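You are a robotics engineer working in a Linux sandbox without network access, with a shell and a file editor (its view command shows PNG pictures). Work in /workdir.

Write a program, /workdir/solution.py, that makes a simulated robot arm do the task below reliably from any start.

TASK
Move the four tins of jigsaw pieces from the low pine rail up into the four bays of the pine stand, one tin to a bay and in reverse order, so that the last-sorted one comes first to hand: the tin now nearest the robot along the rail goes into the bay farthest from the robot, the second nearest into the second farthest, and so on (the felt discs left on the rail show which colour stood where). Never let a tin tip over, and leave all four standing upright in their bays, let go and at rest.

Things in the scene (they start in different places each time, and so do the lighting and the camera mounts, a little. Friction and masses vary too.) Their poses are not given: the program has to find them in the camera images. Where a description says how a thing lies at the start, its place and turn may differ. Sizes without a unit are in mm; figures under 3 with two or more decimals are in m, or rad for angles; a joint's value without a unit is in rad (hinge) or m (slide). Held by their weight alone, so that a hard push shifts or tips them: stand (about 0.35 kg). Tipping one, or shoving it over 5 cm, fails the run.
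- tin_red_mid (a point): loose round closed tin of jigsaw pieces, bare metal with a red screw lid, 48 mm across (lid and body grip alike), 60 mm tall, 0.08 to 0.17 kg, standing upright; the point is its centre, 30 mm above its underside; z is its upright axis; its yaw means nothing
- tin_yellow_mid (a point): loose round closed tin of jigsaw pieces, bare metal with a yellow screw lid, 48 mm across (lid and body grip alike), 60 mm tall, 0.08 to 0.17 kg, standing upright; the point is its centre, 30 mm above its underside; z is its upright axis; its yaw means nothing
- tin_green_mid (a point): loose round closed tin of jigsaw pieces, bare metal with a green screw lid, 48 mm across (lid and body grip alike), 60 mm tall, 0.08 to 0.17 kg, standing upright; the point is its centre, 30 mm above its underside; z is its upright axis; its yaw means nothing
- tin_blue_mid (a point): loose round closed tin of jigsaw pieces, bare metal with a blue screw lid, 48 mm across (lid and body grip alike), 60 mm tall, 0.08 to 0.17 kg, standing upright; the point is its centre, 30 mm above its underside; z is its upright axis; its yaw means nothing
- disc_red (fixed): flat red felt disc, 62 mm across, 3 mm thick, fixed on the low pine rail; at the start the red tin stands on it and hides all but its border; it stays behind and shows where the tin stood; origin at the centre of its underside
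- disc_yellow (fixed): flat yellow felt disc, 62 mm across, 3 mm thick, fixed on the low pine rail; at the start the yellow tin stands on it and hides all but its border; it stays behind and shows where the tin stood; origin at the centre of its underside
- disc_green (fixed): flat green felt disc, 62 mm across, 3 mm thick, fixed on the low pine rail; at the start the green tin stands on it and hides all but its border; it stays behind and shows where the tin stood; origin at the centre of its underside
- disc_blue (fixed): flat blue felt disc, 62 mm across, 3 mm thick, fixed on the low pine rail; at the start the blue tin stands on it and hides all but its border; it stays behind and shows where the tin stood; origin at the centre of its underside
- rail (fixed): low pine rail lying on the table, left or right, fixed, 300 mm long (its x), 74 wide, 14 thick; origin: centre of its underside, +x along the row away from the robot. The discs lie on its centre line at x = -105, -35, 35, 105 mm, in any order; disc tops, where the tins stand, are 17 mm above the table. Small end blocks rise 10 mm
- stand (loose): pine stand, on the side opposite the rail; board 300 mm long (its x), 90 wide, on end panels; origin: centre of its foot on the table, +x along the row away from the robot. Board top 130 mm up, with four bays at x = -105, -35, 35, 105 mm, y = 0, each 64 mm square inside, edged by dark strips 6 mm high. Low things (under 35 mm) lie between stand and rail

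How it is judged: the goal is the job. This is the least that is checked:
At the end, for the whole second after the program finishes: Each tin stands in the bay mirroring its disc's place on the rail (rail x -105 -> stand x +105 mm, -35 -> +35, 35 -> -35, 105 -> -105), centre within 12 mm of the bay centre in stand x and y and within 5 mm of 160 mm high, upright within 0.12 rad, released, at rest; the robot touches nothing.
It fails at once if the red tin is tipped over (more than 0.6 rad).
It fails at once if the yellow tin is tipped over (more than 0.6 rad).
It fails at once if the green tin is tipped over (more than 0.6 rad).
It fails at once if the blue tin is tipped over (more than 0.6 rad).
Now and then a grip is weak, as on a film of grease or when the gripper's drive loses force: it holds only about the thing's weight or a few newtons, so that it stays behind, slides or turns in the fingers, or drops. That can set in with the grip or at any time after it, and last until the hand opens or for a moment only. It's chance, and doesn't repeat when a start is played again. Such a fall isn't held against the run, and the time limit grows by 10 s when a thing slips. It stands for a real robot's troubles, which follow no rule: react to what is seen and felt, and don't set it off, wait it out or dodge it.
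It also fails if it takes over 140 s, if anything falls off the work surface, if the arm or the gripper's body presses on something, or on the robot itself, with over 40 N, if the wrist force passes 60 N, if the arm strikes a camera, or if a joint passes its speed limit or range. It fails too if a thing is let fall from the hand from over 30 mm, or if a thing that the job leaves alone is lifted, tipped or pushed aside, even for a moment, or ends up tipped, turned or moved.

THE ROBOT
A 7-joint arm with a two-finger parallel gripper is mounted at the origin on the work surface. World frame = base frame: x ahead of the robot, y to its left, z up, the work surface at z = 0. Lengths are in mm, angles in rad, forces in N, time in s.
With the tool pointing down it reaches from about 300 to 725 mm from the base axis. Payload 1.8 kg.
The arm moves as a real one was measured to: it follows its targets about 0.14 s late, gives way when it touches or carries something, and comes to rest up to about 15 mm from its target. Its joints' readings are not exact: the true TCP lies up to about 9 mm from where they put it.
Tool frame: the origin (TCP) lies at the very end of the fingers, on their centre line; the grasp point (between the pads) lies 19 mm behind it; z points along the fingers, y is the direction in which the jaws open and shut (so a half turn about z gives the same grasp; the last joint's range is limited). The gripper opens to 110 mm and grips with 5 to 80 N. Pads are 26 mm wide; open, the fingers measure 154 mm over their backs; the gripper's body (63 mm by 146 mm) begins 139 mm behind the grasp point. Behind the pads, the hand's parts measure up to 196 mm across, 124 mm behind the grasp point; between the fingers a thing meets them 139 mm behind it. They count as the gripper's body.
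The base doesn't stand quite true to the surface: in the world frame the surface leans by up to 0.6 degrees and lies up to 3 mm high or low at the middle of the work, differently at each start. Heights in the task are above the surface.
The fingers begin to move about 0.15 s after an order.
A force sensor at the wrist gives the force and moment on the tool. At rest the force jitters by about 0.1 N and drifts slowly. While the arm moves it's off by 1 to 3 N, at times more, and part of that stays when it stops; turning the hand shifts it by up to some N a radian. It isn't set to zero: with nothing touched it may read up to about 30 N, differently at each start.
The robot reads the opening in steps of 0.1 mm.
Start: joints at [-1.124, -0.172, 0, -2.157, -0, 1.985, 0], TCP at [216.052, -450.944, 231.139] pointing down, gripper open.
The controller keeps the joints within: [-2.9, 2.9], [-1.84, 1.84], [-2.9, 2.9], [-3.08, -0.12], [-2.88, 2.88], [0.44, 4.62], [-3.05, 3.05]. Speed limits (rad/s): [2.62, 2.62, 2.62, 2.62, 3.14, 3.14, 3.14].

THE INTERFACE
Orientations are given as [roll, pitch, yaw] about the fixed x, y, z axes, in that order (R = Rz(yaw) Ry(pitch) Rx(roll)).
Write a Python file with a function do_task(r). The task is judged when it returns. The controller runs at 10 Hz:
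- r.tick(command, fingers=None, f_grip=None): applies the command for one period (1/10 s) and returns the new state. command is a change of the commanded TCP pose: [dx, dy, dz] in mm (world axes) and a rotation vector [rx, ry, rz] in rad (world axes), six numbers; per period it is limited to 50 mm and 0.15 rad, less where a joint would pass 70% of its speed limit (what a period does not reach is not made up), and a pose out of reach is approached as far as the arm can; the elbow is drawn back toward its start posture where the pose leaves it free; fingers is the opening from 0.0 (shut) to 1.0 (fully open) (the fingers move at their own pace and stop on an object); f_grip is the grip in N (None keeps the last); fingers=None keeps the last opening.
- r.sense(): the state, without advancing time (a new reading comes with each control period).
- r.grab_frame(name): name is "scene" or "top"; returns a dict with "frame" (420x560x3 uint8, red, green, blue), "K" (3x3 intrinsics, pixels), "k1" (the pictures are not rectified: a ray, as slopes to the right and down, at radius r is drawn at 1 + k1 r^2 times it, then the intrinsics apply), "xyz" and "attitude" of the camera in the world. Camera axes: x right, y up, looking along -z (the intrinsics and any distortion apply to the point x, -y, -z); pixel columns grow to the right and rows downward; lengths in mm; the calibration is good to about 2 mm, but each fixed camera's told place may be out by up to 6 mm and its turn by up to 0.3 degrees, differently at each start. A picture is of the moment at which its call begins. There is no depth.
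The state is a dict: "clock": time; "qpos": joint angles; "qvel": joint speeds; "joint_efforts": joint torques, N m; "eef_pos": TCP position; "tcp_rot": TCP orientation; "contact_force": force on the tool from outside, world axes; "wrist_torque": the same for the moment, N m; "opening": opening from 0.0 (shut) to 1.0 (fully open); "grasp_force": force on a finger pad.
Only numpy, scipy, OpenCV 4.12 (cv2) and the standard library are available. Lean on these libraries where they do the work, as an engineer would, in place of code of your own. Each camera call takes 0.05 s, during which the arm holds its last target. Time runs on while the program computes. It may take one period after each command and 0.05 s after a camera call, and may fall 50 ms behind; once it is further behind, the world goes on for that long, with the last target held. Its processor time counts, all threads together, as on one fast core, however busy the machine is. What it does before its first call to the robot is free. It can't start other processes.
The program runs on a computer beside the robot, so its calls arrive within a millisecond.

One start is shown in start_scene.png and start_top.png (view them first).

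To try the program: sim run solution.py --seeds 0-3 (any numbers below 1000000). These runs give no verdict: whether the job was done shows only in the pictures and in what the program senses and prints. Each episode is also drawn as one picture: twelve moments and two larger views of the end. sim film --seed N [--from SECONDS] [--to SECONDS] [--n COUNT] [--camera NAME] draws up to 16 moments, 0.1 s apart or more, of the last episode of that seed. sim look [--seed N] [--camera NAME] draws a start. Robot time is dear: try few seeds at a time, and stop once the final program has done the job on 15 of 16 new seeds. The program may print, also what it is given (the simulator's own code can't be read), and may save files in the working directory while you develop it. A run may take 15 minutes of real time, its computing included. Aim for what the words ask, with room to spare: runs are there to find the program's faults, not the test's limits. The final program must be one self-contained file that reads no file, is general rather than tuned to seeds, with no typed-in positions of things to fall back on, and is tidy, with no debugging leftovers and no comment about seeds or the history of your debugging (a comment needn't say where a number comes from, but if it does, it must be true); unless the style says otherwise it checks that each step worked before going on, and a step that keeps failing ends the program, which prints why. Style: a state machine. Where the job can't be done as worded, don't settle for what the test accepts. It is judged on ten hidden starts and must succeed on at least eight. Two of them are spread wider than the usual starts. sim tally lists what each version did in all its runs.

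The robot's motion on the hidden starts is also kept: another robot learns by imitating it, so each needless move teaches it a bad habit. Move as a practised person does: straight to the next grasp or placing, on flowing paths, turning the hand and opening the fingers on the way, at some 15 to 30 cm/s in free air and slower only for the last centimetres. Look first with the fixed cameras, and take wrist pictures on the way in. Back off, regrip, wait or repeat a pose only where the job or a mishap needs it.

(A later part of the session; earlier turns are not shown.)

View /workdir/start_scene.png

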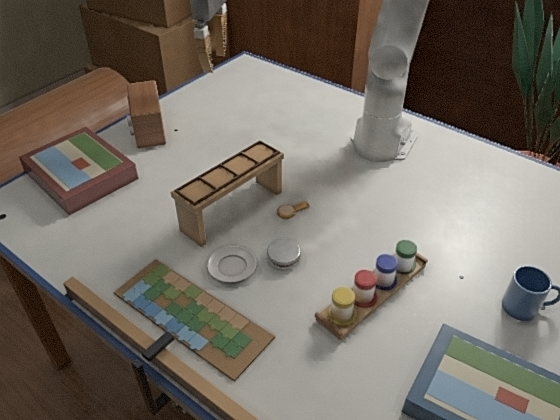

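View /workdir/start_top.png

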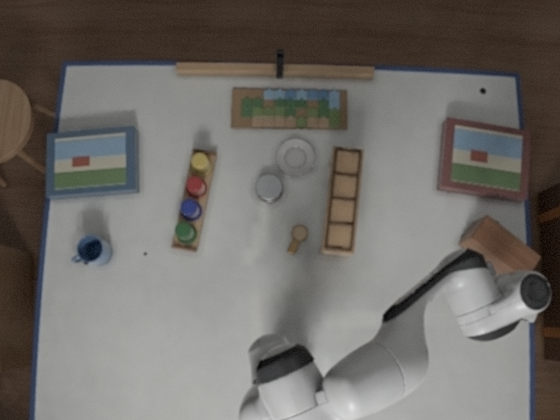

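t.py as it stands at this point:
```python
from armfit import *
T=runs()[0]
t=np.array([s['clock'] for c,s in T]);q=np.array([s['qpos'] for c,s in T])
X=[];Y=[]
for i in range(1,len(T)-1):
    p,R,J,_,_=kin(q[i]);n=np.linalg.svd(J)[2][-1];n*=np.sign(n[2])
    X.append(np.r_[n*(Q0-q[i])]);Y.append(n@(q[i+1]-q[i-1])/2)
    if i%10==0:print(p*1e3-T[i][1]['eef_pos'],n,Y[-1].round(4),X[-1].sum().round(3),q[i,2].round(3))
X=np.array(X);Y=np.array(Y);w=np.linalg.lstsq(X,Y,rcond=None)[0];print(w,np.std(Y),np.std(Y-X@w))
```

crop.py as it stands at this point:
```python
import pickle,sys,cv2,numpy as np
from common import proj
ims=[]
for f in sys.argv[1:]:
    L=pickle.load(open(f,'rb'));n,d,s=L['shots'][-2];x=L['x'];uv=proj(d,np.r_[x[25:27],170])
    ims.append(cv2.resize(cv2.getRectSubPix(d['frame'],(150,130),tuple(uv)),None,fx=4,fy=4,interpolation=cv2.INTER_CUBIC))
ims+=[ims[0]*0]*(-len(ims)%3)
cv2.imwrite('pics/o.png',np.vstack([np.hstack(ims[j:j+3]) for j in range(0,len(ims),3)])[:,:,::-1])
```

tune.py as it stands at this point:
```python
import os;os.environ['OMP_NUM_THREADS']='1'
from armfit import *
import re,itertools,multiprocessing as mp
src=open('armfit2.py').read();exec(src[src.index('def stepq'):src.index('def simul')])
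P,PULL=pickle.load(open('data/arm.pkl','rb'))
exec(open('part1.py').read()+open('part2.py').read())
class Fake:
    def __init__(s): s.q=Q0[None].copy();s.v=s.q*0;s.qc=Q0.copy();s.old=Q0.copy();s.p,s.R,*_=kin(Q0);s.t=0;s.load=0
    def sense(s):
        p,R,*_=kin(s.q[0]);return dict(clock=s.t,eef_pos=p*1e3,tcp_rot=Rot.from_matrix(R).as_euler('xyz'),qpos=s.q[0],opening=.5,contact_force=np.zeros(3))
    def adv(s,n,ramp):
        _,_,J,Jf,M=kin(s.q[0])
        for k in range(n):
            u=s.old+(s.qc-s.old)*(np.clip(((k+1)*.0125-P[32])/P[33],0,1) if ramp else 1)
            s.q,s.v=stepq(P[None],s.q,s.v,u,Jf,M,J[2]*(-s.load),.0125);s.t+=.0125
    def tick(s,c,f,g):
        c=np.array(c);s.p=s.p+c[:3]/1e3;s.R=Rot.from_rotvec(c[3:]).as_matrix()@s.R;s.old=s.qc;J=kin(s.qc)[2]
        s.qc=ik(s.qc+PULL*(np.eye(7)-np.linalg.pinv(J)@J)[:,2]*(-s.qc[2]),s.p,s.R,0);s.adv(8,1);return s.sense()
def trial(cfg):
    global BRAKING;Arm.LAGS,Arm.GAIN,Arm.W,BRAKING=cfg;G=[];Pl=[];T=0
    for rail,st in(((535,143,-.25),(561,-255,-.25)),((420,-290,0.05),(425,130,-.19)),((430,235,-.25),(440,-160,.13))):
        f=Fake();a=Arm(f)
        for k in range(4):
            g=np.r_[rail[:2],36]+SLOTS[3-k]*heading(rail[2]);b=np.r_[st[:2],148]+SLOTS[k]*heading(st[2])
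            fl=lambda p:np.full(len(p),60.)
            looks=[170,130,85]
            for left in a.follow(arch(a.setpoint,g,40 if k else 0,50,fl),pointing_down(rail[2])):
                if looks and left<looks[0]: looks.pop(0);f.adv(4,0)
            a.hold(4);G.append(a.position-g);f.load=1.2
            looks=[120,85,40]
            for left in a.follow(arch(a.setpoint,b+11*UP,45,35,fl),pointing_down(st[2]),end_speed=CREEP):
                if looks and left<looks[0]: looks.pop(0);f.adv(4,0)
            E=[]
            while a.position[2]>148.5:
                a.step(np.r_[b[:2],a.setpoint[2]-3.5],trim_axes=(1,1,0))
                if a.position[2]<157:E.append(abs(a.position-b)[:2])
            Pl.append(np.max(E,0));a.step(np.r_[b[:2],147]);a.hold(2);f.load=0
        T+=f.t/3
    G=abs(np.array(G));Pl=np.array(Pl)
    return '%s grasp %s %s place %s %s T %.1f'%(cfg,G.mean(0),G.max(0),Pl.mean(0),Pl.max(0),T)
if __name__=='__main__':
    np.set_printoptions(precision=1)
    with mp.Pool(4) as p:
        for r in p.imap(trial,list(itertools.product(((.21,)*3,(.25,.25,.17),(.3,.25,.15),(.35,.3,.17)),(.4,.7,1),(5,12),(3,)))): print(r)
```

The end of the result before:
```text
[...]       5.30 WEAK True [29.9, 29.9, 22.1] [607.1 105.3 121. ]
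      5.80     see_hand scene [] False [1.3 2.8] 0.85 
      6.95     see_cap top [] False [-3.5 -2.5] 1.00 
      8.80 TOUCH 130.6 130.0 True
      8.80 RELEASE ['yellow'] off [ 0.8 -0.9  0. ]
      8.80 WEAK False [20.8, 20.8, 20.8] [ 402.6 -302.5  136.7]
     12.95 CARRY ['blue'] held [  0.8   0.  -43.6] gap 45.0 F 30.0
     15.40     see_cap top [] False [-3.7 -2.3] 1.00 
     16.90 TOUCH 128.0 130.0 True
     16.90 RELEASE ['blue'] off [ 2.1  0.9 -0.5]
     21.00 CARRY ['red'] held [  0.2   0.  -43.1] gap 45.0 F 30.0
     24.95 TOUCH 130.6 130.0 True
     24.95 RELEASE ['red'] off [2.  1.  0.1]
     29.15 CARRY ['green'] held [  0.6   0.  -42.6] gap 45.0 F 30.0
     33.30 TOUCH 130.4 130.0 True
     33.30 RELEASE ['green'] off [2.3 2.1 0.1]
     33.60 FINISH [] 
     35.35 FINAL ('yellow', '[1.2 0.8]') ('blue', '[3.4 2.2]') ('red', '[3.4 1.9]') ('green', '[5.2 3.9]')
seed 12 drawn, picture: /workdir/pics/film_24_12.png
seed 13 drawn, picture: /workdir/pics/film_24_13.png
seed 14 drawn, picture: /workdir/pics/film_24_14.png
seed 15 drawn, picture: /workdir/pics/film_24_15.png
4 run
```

```bash
cd /workdir; python3 - <<'E'
import pickle,glob,numpy as np
np.set_printoptions(precision=1,suppress=True,linewidth=200)
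L=pickle.load(open('data/r_1799214195294536634.pkl','rb'));print('\n'.join(L['ev']))
for f in sorted(glob.glob('data/r_*'))[2:]:
    x=pickle.load(open(f,'rb'))['x'];print(x[:6]*[1,1,1,1e3,1e3,1e3],x[6:12]*[1,1,1,1e3,1e3,1e3],x[12:15]*[1,1e3,1e3],x[15:22]*1e3,x[22:25])
E
```

```text
  0.00 SURVEY [] 
  0.00     see_stand top [] True [0.2 0.1] 0.94 
  0.00     see_stand scene [] True [ 0.3 -0.2] 0.81 
  0.00     see_tin top ['green'] True [0.6 0. ] 0.91 
  0.00     see_tin scene ['green'] True [-1.1 -1.3] 0.92 
  0.00     see_tin top ['red'] True [ 0.1 -0.5] 0.93 
  0.00     see_tin scene ['red'] True [-1.3 -0.5] 0.92 
  0.00     see_tin top ['blue'] True [-0.2  0.5] 0.92 
  0.00     see_tin scene ['blue'] True [-0.8 -0.1] 0.93 
  0.00     see_tin top ['yellow'] True [-0.3 -0.7] 0.93 
  0.00     see_tin scene ['yellow'] True [-1.3 -0.8] 0.92 
  0.00 REACH ['yellow'] [605.1 139.8  17. ][ 0.  0. 10.]
  2.80     see_cap top [] True [2.1 2.2] 1.00 
  2.95     see_hand scene [] True [ 1.7 -2. ] 1.00 
  3.20     see_hand scene [] True [ 0.4 -0.5] 1.00 
  4.05 GRIP ['yellow'] off [ -3.4  -2.  -40.3]
  4.45 CARRY ['yellow'] held [ -1.    0.  -43.9] gap 45.5 F 29.9
  4.85     see_hand scene [] True [0.5 0.3] 0.69 
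  4.85     see_held_tin scene ['yellow'] True [-0.4 -0.2] 0.93 [ -0.2   0.  -44.5]
  5.30 WEAK True [29.9, 29.9, 22.1] [607.1 105.3 121. ]
  5.80     see_hand scene [] False [1.3 2.8] 0.85 
  5.80     see_held_tin scene ['yellow'] True [0.6 0.9] 0.92 [ -0.9   0.  -41.8]
  6.45     see_hand scene [] True [1.2 1.9] 0.85 
  6.45     see_held_tin scene ['yellow'] True [ 0.  -0.4] 0.92 [  0.2  -0.  -44.9]
  6.80     see_hand scene [] True [0.5 0.6] 0.84 
  6.80     see_held_tin scene ['yellow'] True [-0.1 -0.3] 0.93 [  0.6  -0.  -46.5]
  6.95     see_cap top [] False [-3.5 -2.5] 1.00 
  7.10     see_hand scene [] True [0.2 0.2] 0.79 
  7.10     see_held_tin scene ['yellow'] True [-0.2 -0.1] 0.93 [  1.   -0.  -47.1]
  7.45     see_hand scene [] True [ 0.1 -0.1] 0.85 
  7.45     see_held_tin scene ['yellow'] True [0. 0.] 0.95 [  1.  -0. -47.]
  7.70     see_hand scene [] True [ 0.1 -0.1] 0.80 
  7.70     see_held_tin scene ['yellow'] True [-0.3 -0.7] 0.94 [  1.3  -0.  -49.1]
  7.95     see_hand scene [] True [ 0.1 -0.5] 0.79 
  7.95     see_held_tin scene ['yellow'] True [0.2 0.1] 0.94 [  1.1  -0.  -48.6]
  7.95 SET_DOWN ['yellow'] 
  8.80     see_hand scene [] True [-0.  -0.2] 0.75 
  8.80     see_held_tin scene ['yellow'] True [-0.2 -1.4] 0.93 [  1.2  -0.  -52.7]
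  8.80 TOUCH 130.6 130.0 True
  8.80 RELEASE ['yellow'] off [ 0.8 -0.9  0. ]
  8.80 WEAK False [20.8, 20.8, 20.8] [ 402.6 -302.5  136.7]
  9.15     see_tin scene ['yellow'] True [-0.2 -0. ] 0.92 
  9.15 REACH ['blue'] [540.6 159.8  17. ][ 0.  0. 10.]
 11.70     see_hand scene [] True [-0.5 -1.2] 0.95 
 12.55 GRIP ['blue'] off [ -3.2  -2.1 -38.2]
 12.95 CARRY ['blue'] held [  0.8   0.  -43.6] gap 45.0 F 30.0
 13.35     see_hand scene [] True [0.3 1.4] 0.84 
 13.35     see_held_tin scene ['blue'] True [0.1 0.9] 0.92 [  0.6  -0.  -43.1]
 15.40     see_cap top [] False [-3.7 -2.3] 1.00 
 15.55     see_hand scene [] True [0.3 0.2] 0.80 
 15.55     see_held_tin scene ['blue'] True [0.2 0.2] 0.90 [  0.5  -0.1 -42.9]
 16.20 SET_DOWN ['blue'] 
 16.90 TOUCH 128.0 130.0 True
 16.90 RELEASE ['blue'] off [ 2.1  0.9 -0.5]
 17.20     see_tin scene ['blue'] True [ 0.5 -0.1] 0.88 
 17.20 REACH ['red'] [475.  176.7  17. ][ 0.  0. 10.]
 19.75     see_hand scene [] True [-0.8 -1.1] 1.00 
 20.60 GRIP ['red'] off [ -1.2  -1.5 -36.7]
 21.00 CARRY ['red'] held [  0.2   0.  -43.1] gap 45.0 F 30.0
 21.40     see_hand scene [] True [0.3 0.3] 0.79 
 21.40     see_held_tin scene ['red'] True [-0.2  0.5] 0.91 [  0.5  -0.  -42.8]
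 23.45     see_cap top [] True [-3.5 -1.4] 1.00 
 23.60     see_hand scene [] True [ 0.5 -0.3] 0.73 
 23.60     see_held_tin scene ['red'] True [-0.1 -0.1] 0.91 [  0.5  -0.  -42.7]
 24.25 SET_DOWN ['red'] 
 24.95 TOUCH 130.6 130.0 True
 24.95 RELEASE ['red'] off [2.  1.  0.1]
 25.25     see_tin scene ['red'] True [-0.2  0.3] 0.94 
 25.25 REACH ['green'] [403.1 193.8  17. ][ 0.  0. 10.]
 27.90     see_hand scene [] True [-0.5 -0.5] 0.85 
 28.75 GRIP ['green'] off [ -1.5  -1.9 -35.7]
 29.15 CARRY ['green'] held [  0.6   0.  -42.6] gap 45.0 F 30.0
 29.55     see_hand scene [] True [0.4 0.3] 0.84 
 29.55     see_held_tin scene ['green'] True [0.2 0.7] 0.90 [  0.6  -0.  -42.1]
 31.90     see_cap top [] True [-1.3  0. ] 1.00 
 32.05     see_hand scene [] True [ 0.5 -0.5] 0.78 
 32.05     see_held_tin scene ['green'] True [0.6 0.7] 0.91 [  0.1  -0.1 -41.4]
 32.70 SET_DOWN ['green'] 
 33.30 TOUCH 130.4 130.0 True
 33.30 RELEASE ['green'] off [2.3 2.1 0.1]
 33.60     see_tin scene ['green'] True [-0.3  0.8] 0.88 
 33.60 FINISH [] 
 35.35     see_tin scene ['red'] True [-0.1  0.2] 0.95 
 35.35     see_tin scene ['yellow'] True [0.5 0.3] 0.94 
 35.35     see_tin scene ['green'] True [-0.5  0.4] 0.92 
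 35.35     see_tin scene ['blue'] True [-0.9  0.5] 0.94 
 35.35 FINAL ('yellow', '[1.2 0.8]') ('blue', '[3.4 2.2]') ('red', '[3.4 1.9]') ('green', '[5.2 3.9]')
[ 0.5  0.9  2.9 -1.3  0.   0.1] [ 3.6 -1.9  0.4 -3.5  3.7  1. ] [-0.5  5.   7. ] [-0.6  3.7 -2.8 -6.4 -1.6 -0.2 -0. ] [-0.4 -0.2  0.2]
[ 1.7 -1.9  3.2  1.5 -0.4  2.8] [ 3.1  0.3 -3.1 -4.   0.5 -1.2] [ 2.2 -2.7 -2. ] [-1.3  4.5 -1.8 -5.2 -1.8 -0.8 -0.1] [-0.6 -0.2  0.3]
[ 0.7 -0.1  0.7  1.6  0.9 -0.1] [-0.1  2.  -0.9  2.9 -0.1 -1.5] [0.9 2.5 1.2] [-1.9  2.5 -0.9 -2.8 -1.9  0.1  0.1] [-0.2 -0.3  0.1]
[-0.6  1.1  4.7  1.6 -0.5  4.2] [-1.5 -0.  -2.2 -3.1 -2.5 -1.9] [-1.6 -1.7  7.5] [-3.1  2.6 -0.1 -5.  -2.6 -1.9  0. ] [-0.1  0.1  0.1]
[-5.4 -0.8  3.7 -1.2 -0.8  3.1] [ 2.3 -0.7  0.2  1.9  1.8 -0.7] [-2.1 -2.  -3.2] [-3.   1.8 -0.2 -5.5 -2.2 -5.2  0. ] [ 0.2 -0.1  0.1]
[-0.6 -0.4  1.8  1.2 -1.5  0. ] [ 0.3 -2.2  1.   2.2  3.4  1.6] [ 0.9 -8.7  5.3] [-1.5  2.  -1.9 -4.4  0.2 -3.2  0. ] [-0.1  0.3  0.2]
[-1.3  1.5  2.2  1.8  1.8 -1. ] [-2.2  0.3  0.2  0.9 -0.8  3. ] [-1.3 -0.1 -0.1] [-4.3  3.2 -2.3 -4.8 -1.9 -3.5  0.1] [-0.3  0.   0.3]
[-1.  -1.   5.7  4.   1.2 -1.7] [ 2.9  5.7 -0.7  0.8  0.1 -2.1] [-4.4  5.9 -2. ] [-1.5  1.4 -0.6 -7.9 -1.7 -5.2  0. ] [-0.8 -0.   0.8]
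[-3.8 -1.8 -0.7 -2.9 -2.4  0.5] [ 1.6  0.6  1.8 -0.8  2.8  0.5] [ 0.  -3.   2.4] [-2.3  4.9 -0.5 -4.8 -1.8 -3.2 -0. ] [ 0.2  0.1 -0.1]
[ 0.4 -1.5  4.7  1.5 -1.7  3.3] [ 0.1 -2.4 -0.5  0.3  0.1  1.2] [-0.6  6.9 -5.2] [-1.9  5.2 -0.9 -4.7 -2.4 -2.6 -0. ] [-0.2 -0.2  0.1]
[ 1.9 -1.8  1.5  0.5 -1.1  0.7] [ 0.4  1.4 -0.3  2.3  2.4 -4.4] [-2.4  4.6 -3.8] [ 0.1  3.2  1.2 -5.6 -4.3 -4.4 -0. ] [-0.2 -0.2  0. ]
[-2.  -1.5  3.2  2.5 -1.3 -2.5] [ 5.6  4.5  4.2  3.1  3.2 -0.4] [-3.8  1.7  6.1] [-0.8  0.9 -2.4 -3.9 -2.  -5.8 -0. ] [-0.6 -0.1  0.4]
```

```bash
cd /workdir; cat > t.py <<'E'
import pickle,glob
exec(open('solution.py').read())
np.set_printoptions(precision=1,suppress=True,linewidth=200)
ims=[]
for f in sorted(glob.glob('data/r_*'))[2:]:
    L=pickle.load(open(f,'rb'));w=World(np.zeros(3),{})
    x=L['x'];w.x[:28]=x[:28];print(f)
    out={'top':[],'scene':[]}
    for n,d,s in L['shots'][2:-2]:
        p=Picture(n,d);q=s['qpos'];g=s['opening']*110
        fn=(lambda q:w.cap_edges(p,q)) if n=='top' else (lambda q:w.hand_edges(p,q,g))
        sh,sc=match_edges(p,fn(q),9)
        pt=(lambda q:w.pixels(p,w.cap(q,0))) if n=='top' else (lambda q:w.pixels(p,transform(w.tool(q),(0,0,-60))))
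        v=(pt(q+s['qvel']*.001)-pt(q))*1000
        if sc>.6: out[n].append(np.r_[sh,v])
        if '195294' in f and n=='top': 
            print(s['clock'],sh,v);ims.append(cv2.resize(cv2.getRectSubPix(d['frame'],(80,80),tuple(pt(q))),None,fx=4,fy=4,interpolation=cv2.INTER_CUBIC))
    for n,o in out.items():
        o=np.array(o);A=np.c_[o[:,2:].ravel(),np.tile(np.eye(2),(len(o),1))];k=np.linalg.lstsq(A,o[:,:2].ravel(),rcond=None)[0]
        print('  ',n,len(o),'lat ms %.1f'%(k[0]*1e3),k[1:],'rms %.2f -> %.2f'%(o[:,:2].std(),(o[:,:2].ravel()-A@k).std()))
cv2.imwrite('pics/o.png',np.hstack(ims)[:,:,::-1])
E
python3 t.py
```

View /workdir/pics/o.png

```text
data/r_1799213718835138894.pkl
   top 8 lat ms 0.7 [0.1 0.1] rms 0.15 -> 0.13
   scene 19 lat ms -0.8 [-0. -0.] rms 0.21 -> 0.21
data/r_1799213719892692940.pkl
   top 8 lat ms -1.3 [-0.  0.] rms 0.16 -> 0.10
   scene 20 lat ms 1.1 [0. 0.] rms 0.19 -> 0.18
data/r_1799213725170276575.pkl
   top 8 lat ms -1.1 [-0. -0.] rms 0.13 -> 0.07
   scene 20 lat ms -0.9 [-0. -0.] rms 0.38 -> 0.37
data/r_1799213725517565233.pkl
   top 8 lat ms -0.5 [-0. -0.] rms 0.10 -> 0.08
   scene 20 lat ms 1.0 [ 0.  -0.1] rms 0.25 -> 0.24
data/r_1799213765092515559.pkl
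   top 8 lat ms -3.9 [-0.2 -0.1] rms 0.37 -> 0.05
   scene 19 lat ms -1.7 [0.1 0. ] rms 0.34 -> 0.33
data/r_1799213765683601202.pkl
   top 8 lat ms -1.5 [ 0. -0.] rms 0.16 -> 0.06
   scene 20 lat ms -0.2 [0. 0.] rms 0.39 -> 0.39
data/r_1799213766999198943.pkl
   top 8 lat ms -2.5 [ 0. -0.] rms 0.25 -> 0.06
   scene 20 lat ms -5.3 [-0.  0.] rms 0.52 -> 0.44
data/r_1799213770798299021.pkl
   top 8 lat ms -7.4 [ 0.1 -0. ] rms 0.70 -> 0.10
   scene 20 lat ms -9.0 [0.1 0.1] rms 0.58 -> 0.37
data/r_1799214181145577984.pkl
   top 5 lat ms -0.9 [-0.1 -0.1] rms 0.08 -> 0.06
   scene 18 lat ms 1.4 [-0.1 -0.4] rms 0.47 -> 0.44
data/r_1799214182702949407.pkl
   top 5 lat ms -0.8 [-0.1  0. ] rms 0.06 -> 0.05
   scene 18 lat ms -1.0 [-0.1  0. ] rms 0.27 -> 0.26
data/r_1799214187358968838.pkl
   top 5 lat ms 1.0 [0.1 0.1] rms 0.11 -> 0.09
   scene 24 lat ms -2.0 [-0.  -0.1] rms 0.32 -> 0.31
data/r_1799214195294536634.pkl
2.8 [1.8 0. ] [-106.3  -57.7]
6.95 [-1.1 -1.2] [98.7 55.9]
15.4 [-1.  -0.9] [109.9  27.3]
23.45 [-0.9 -0.5] [120.6  -5. ]
31.9 [-0.7  0. ] [106.4 -33.6]
   top 5 lat ms -12.5 [ 0.4 -0.5] rms 0.86 -> 0.13
   scene 25 lat ms -9.9 [0.1 0.1] rms 0.51 -> 0.30
```

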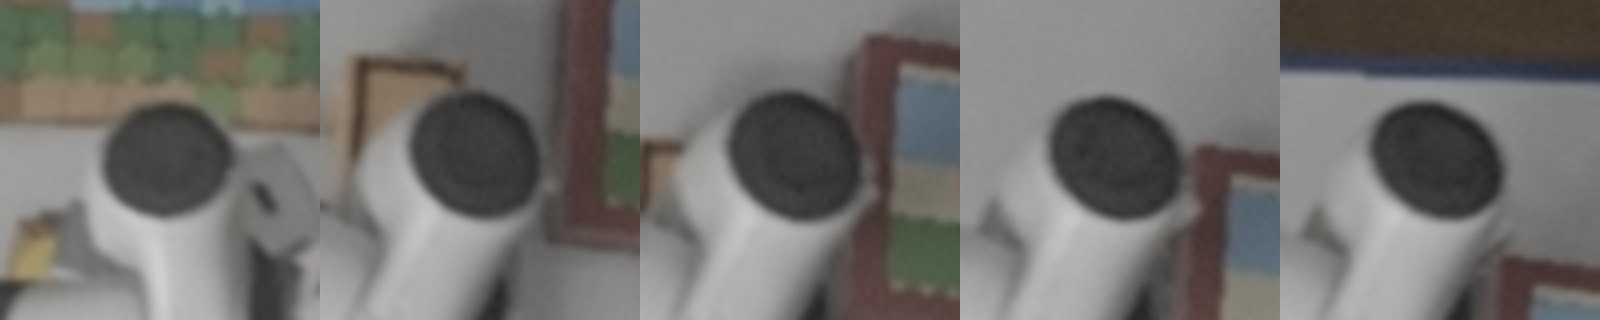

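```bash
cd /workdir; cat > batch.py <<'E'
import os;os.environ['OMP_NUM_THREADS']='1'
import pickle,glob,multiprocessing as mp
exec(open('solution.py').read())
np.set_printoptions(precision=1,suppress=True,linewidth=200)
def collect(f):
    L=pickle.load(open(f,'rb'));T=[t[2] for t in L['ticks']];P=[Picture(n,d) for n,d,s in L['shots'][:2]]
    tins,_=find_tins(P);w=World(find_stand(P),tins);M=[]
    # play direction
    D={};c=T[0]['qpos'].copy()
    for s in T: c=np.clip(c,s['qpos']-.002,s['qpos']+.002);D[s['clock']]=(s['qpos']-c)/.002
    cur=[None]
    def sight(p,point,shift,sigma):
        if sigma<1 and cur[0]: M.append((cur[0][0],Picture.__new__(Picture),cur[0][1],w.pixels(p,point(w.x))+shift));M[-1][1].__dict__={k:v for k,v in p.__dict__.items() if k!='rgb'}
        return World.sight(w,p,point,shift,sigma)
    w.sight=sight
    for p in P:
        cur[0]=None;w.see_stand(p)
        for k in range(4): cur[0]=('bay',k);w.see_bays(p,[k],4,.5)
    for c in tins:
        for p in P: cur[0]=('tin',c);w.see_tin(p,c)
    x0=w.x.copy();w.GATE=9
    ev=[(float(e.split()[0]),e.split()[1]) for e in L['ev']];order=list(tins)[::-1]
    car=[t for t,n in ev if n=='CARRY'];rel=[t for t,n in ev if n=='TOUCH'];weak=[t for t,n in ev if n=='WEAK']
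    at=lambda t:min(T,key=lambda s:abs(s['clock']-t));k=-1
    st=lambda s:(s['qpos'],s['qvel'],D[s['clock']],s['joint_efforts'])
    for n,d,s in L['shots'][2:-2]:
        p=Picture(n,d);q=s['qpos'];g=s['opening']*110;t=s['clock']
        if k<3 and t>car[k+1]:
            k+=1;w.take(order[k],at(car[k])['qpos']);ok=not any(car[k]-.3<u<rel[k]+.1 for u in weak) and min(z['grasp_force'] for z in T if car[k]<z['clock']<rel[k])>26
            if ok: M.append(('take',None,(k,order[k],st(at(car[k]))),None));M.append(('touch',None,(k,st(at(rel[k]))),None))
        if n=='top': cur[0]=('cap',st(s));w.see_cap(p,q)
        else:
            cur[0]=('hand',st(s));w.see_hand(p,q,g)
            if k>=0 and t<rel[k] and ok: cur[0]=('held',(k,st(s)));w.see_held_tin(p,order[k],q,g)
            if k>=0 and rel[k]+.1<t<rel[k]+.5 and ok:
                cur[0]=None;w.leave(order[k],at(rel[k])['qpos'],130.)
    return x0,M
if __name__=='__main__':
    with mp.Pool(4) as p: R=p.map(collect,sorted(glob.glob('data/r_*')))
    pickle.dump(R,open('data/meas.pkl','wb'))
E
python3 batch.py
cat > batch2.py <<'E'
from batch import *
R=pickle.load(open('data/meas.pkl','rb'));w=World(np.zeros(3),{});N=len(w.x)
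# extras: held12, lat1, play7, flex7, cap handled, handbias3, lidz1, baybias 2x2
E=12+1+7+7+3+1+4
def res(z,M):
    x=z[:N];e=z[N:];H=e[:12].reshape(4,3);out=[]
    def Q(s): return s[0]-e[12]*s[1]-e[13:20]*s[2]-e[20:27]*s[3]
    for k,p,a,uv in M:
        if k=='bay': r=(w.pixels(p,w.bay(a,STRIP_MID,x)+(np.r_[e[31:33],0] if p.name=='scene' else 0),x)-uv)/.4
        if k=='tin': r=(w.pixels(p,w.lid(a,x)+(e[30]*UP if p.name=='scene' else np.r_[e[33:35],0]),x)-uv)/.4
        if k=='cap': r=(w.pixels(p,w.cap(Q(a),0,x),x)-uv)/.2
        if k=='hand': r=(w.pixels(p,transform(w.tool(Q(a),x),e[27:30]+(0,0,-60)),x)-uv)/.4
        if k=='held': r=(w.pixels(p,transform(w.tool(Q(a[1]),x),H[a[0]])+e[30]*UP,x)-uv)/.4
        if k=='take': T=w.tool(Q(a[2]),x);r=((w.lid(a[1],x)-T[:3,3])@T[:3,:3]-H[a[0]])[::2]/.7
        if k=='touch': l=transform(w.tool(Q(a[1]),x),H[a[0]]);r=[(l[2]-w.above_table(l,190,x)[2])/.5]
        out.append(r)
    return np.concatenate(out)
def lin(a):
    x0,M=a;z=np.r_[x0,[0,0,-42]*4,np.zeros(E-12)]
    return z,res(z,M),approx_fprime(z,lambda z:res(z,M),1e-6)
with mp.Pool(4) as p: LIN=p.map(lin,R)
pickle.dump((N,E,LIN,np.sqrt(np.diag(w.cov))),open('data/lin.pkl','wb'))
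E
python3 batch2.py
cat > batch3.py <<'E'
import pickle,numpy as np
np.set_printoptions(precision=2,suppress=True,linewidth=220)
N,E,LIN,S0=pickle.load(open('data/lin.pkl','rb'))
def run(name,loc={},glob={},show=None):
    s=np.r_[S0,[10,.2,10]*4,np.zeros(E-12)];g=np.zeros(N+E)
    I=dict(j=slice(15,22),cap=slice(22,25),lat=slice(N+12,N+13),play=slice(N+13,N+20),flex=slice(N+20,N+27),hand=slice(N+27,N+30),lidz=slice(N+30,N+31),bay=slice(N+31,N+33),toptin=slice(N+33,N+35))
    for k,v in loc.items(): s[I[k]]=v
    for k,v in glob.items(): g[I[k]]=v
    A=np.zeros((N+E,)*2);b=np.zeros(N+E);c=0;n=0;keep=[]
    for z,r,J in LIN:
        m=z.copy();m[:25]=0;r=r+J@(m-z);J0=J
        Rn=np.ones(len(r))
        for it in range(3):
            C=(J*s**2)@J.T+np.diag(Rn)+(J*g**2)@J.T;e=Rn*np.linalg.solve(C,r);Rn=np.maximum(1,(e/2)**2)
        C=(J*s**2)@J.T+np.diag(Rn);Ci=np.linalg.inv(C);A+=(J*g).T@Ci@(J*g);b+=(J*g).T@Ci@r;c+=r@Ci@r+np.linalg.slogdet(C)[1];n+=len(r);keep.append((J,Ci,r))
    A+=np.eye(N+E);u=-np.linalg.solve(A,b);c+=b@u+np.linalg.slogdet(A)[1];sd=np.sqrt(np.diag(np.linalg.inv(A)))*g
    sc=lambda k:1e3 if k in('j','lat','play','flex') else 1
    print(name,'%.0f'%c,n,*[f'\n     {k} {(u*g)[I[k]]*sc(k)} +-{sd[I[k]]*sc(k)}' for k in glob])
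    if show:
        for J,Ci,r in keep: v=-s**2*(J.T@Ci@(r+J@(u*g)));print('   ',*[(v+u*g)[I[k]]*sc(k) for k in show])
if __name__=='__main__':
  run('base');run('lat',dict(lat=.006));run('play',dict(play=.002));run('both',dict(lat=.006,play=.002));run('flex',dict(play=.002,flex=1e-4))
  G=dict(cap=5,hand=2,lidz=2,bay=1,toptin=1,lat=.005,play=.002,flex=2e-4,j=.004)
  run('all',dict(lat=.005,play=.0015,flex=5e-5),G,['lat','play','j'])
E
python3 batch3.py
```

```text
base 3388 1620
lat 3152 1620
play 3349 1620
both 3291 1620
flex 3355 1620
all 3233 1620 
     cap [-0.43  0.11  2.28] +-[1.04 0.79 1.82] 
     hand [-1.18  0.53 -1.24] +-[0.69 0.28 0.84] 
     lidz [0.62] +-[0.67] 
     bay [-0.37  0.78] +-[0.71 0.61] 
     toptin [-0.57  0.93] +-[0.63 0.5 ] 
     lat [2.] +-[1.42] 
     play [ 0.33  0.23 -0.38 -0.13 -0.32  0.17  0.07] +-[0.5  0.43 0.43 0.43 0.5  0.48 2.  ] 
     flex [ 0.04  0.03 -0.09  0.13  0.02  0.03  0.  ] +-[0.15 0.03 0.09 0.11 0.19 0.2  0.2 ] 
     j [-2.91  3.43  0.27 -1.01 -2.79 -4.38 -0.37] +-[1.64 1.9  1.55 2.66 2.42 2.45 3.98]
    [-0.2] [-0.29 -0.38 -0.03 -0.1   0.16 -0.07  0.07] [-2.67  2.16 -0.66 -0.03 -1.92 -4.17 -0.37]
    [3.64] [ 0.08  0.14 -0.24 -0.02 -0.67  0.29  0.08] [-3.51  3.98  0.56 -1.62 -3.21 -6.05 -0.46]
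    [-1.48] [-0.09 -0.09  0.34  0.07 -0.06  0.41  0.07] [-2.2   4.5   0.04 -2.02 -1.88 -1.98 -0.4 ]
    [1.54] [-0.52 -1.01 -0.13 -0.42 -0.71 -0.4   0.07] [-2.39  4.44 -0.4  -2.41 -3.64 -2.89 -0.42]
    [0.29] [ 0.17  0.83 -0.54 -0.65  0.12 -0.11  0.08] [-2.35  4.59  0.76 -0.76 -3.09 -2.39 -0.46]
    [0.63] [ 1.78 -1.45 -2.46 -0.04  0.02 -0.36  0.07] [-4.08  4.28 -0.65 -0.73 -2.86 -1.69 -0.39]
    [3.92] [ 0.39  0.86 -0.61 -0.03 -0.43  0.21  0.06] [-4.86  3.83  2.53 -1.16 -2.97 -6.7  -0.32]
    [-0.18] [ 0.03  0.61 -0.   -0.51 -0.47 -0.26  0.07] [-2.95  4.64 -1.41 -1.72 -3.21 -4.92 -0.35]
    [3.67] [ 0.23  0.92 -0.32 -0.3  -0.2   0.52  0.09] [-4.4   2.43 -0.59 -1.09 -3.33 -5.77 -0.49]
    [8.9] [ 0.79  0.89 -0.62 -0.04 -0.69  0.46  0.09] [-1.76  2.14 -0.35 -1.81 -2.82 -6.87 -0.5 ]
    [-0.94] [ 0.18  0.67 -0.07  0.03 -0.72  1.54  0.07] [-3.22  4.51 -0.05 -0.14 -2.06 -4.78 -0.31]
    [0.49] [ 0.27  0.48 -0.56 -0.62 -0.86 -0.25  0.06] [-3.66  5.27  0.54 -0.26 -3.77 -4.2  -0.44]
    [0.33] [ 0.04  0.01  0.36  0.73 -0.3   0.04  0.07] [-1.17  1.05  1.73 -0.93 -4.32 -6.65 -0.34]
    [9.41] [ 1.78  0.85 -0.63  0.08  0.1   0.49  0.06] [-4.44  3.6   1.94 -0.52 -2.71 -6.66 -0.33]
```

```bash
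cd /workdir; cat > t.py <<'E'
from batch3 import *
L=dict(lat=.005)
run('lat',L,dict(lat=.005))
for j in(.001,.002,.003,.004): run('j%g'%j,dict(L,j=j),dict(lat=.005,j=.005))
run('flex',dict(L,j=.002),dict(lat=.005,flex=2e-4))
run('vis',dict(L,j=.003),dict(lat=.005,cap=5,hand=2,lidz=2,bay=1,toptin=1))
run('vis+j',dict(L,j=.0015),dict(lat=.005,j=.005,cap=5,hand=2,lidz=2,bay=1,toptin=1))
E
python3 t.py
```

```text
lat 3149 1620 
     lat [2.81] +-[1.32]
j0.001 3059 1620 
     lat [2.63] +-[1.32] 
     j [-2.52  3.71 -0.43 -4.28 -3.07 -5.15 -0.02] +-[1.22 0.67 1.09 0.82 1.12 1.27 4.96]
j0.002 3077 1620 
     lat [2.65] +-[1.32] 
     j [-2.54  3.73 -0.39 -4.25 -3.04 -5.   -0.02] +-[1.3  0.81 1.19 0.94 1.22 1.35 4.96]
j0.003 3097 1620 
     lat [2.67] +-[1.32] 
     j [-2.51  3.72 -0.38 -4.17 -2.98 -4.88 -0.03] +-[1.43 1.   1.32 1.11 1.35 1.47 4.96]
j0.004 3116 1620 
     lat [2.68] +-[1.32] 
     j [-2.46  3.68 -0.38 -4.06 -2.92 -4.76 -0.03] +-[1.57 1.21 1.48 1.3  1.5  1.61 4.96]
flex 3111 1620 
     lat [2.64] +-[1.32] 
     flex [ 0.14  0.05 -0.    0.25  0.14  0.37 -0.  ] +-[0.12 0.01 0.07 0.03 0.17 0.18 0.2 ]
vis 3133 1620 
     lat [2.51] +-[1.32] 
     cap [ 0.12 -0.48  2.26] +-[0.72 0.47 1.48] 
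     hand [-1.69  0.64  0.3 ] +-[0.62 0.27 0.74] 
     lidz [0.09] +-[0.62] 
     bay [0.16 1.2 ] +-[0.69 0.58] 
     toptin [-0.54  0.96] +-[0.6  0.47]
vis+j 3037 1620 
     lat [2.17] +-[1.32] 
     j [-2.53  4.77 -0.25 -4.02 -1.98 -7.02 -0.44] +-[1.33 0.85 1.16 1.07 1.95 1.87 4.96] 
     cap [-0.74 -0.04  1.85] +-[0.78 0.66 1.5 ] 
     hand [-0.64  0.56 -1.5 ] +-[0.63 0.27 0.78] 
     lidz [0.44] +-[0.62] 
     bay [-0.51  0.84] +-[0.69 0.59] 
     toptin [-0.38  0.85] +-[0.6  0.47]
```

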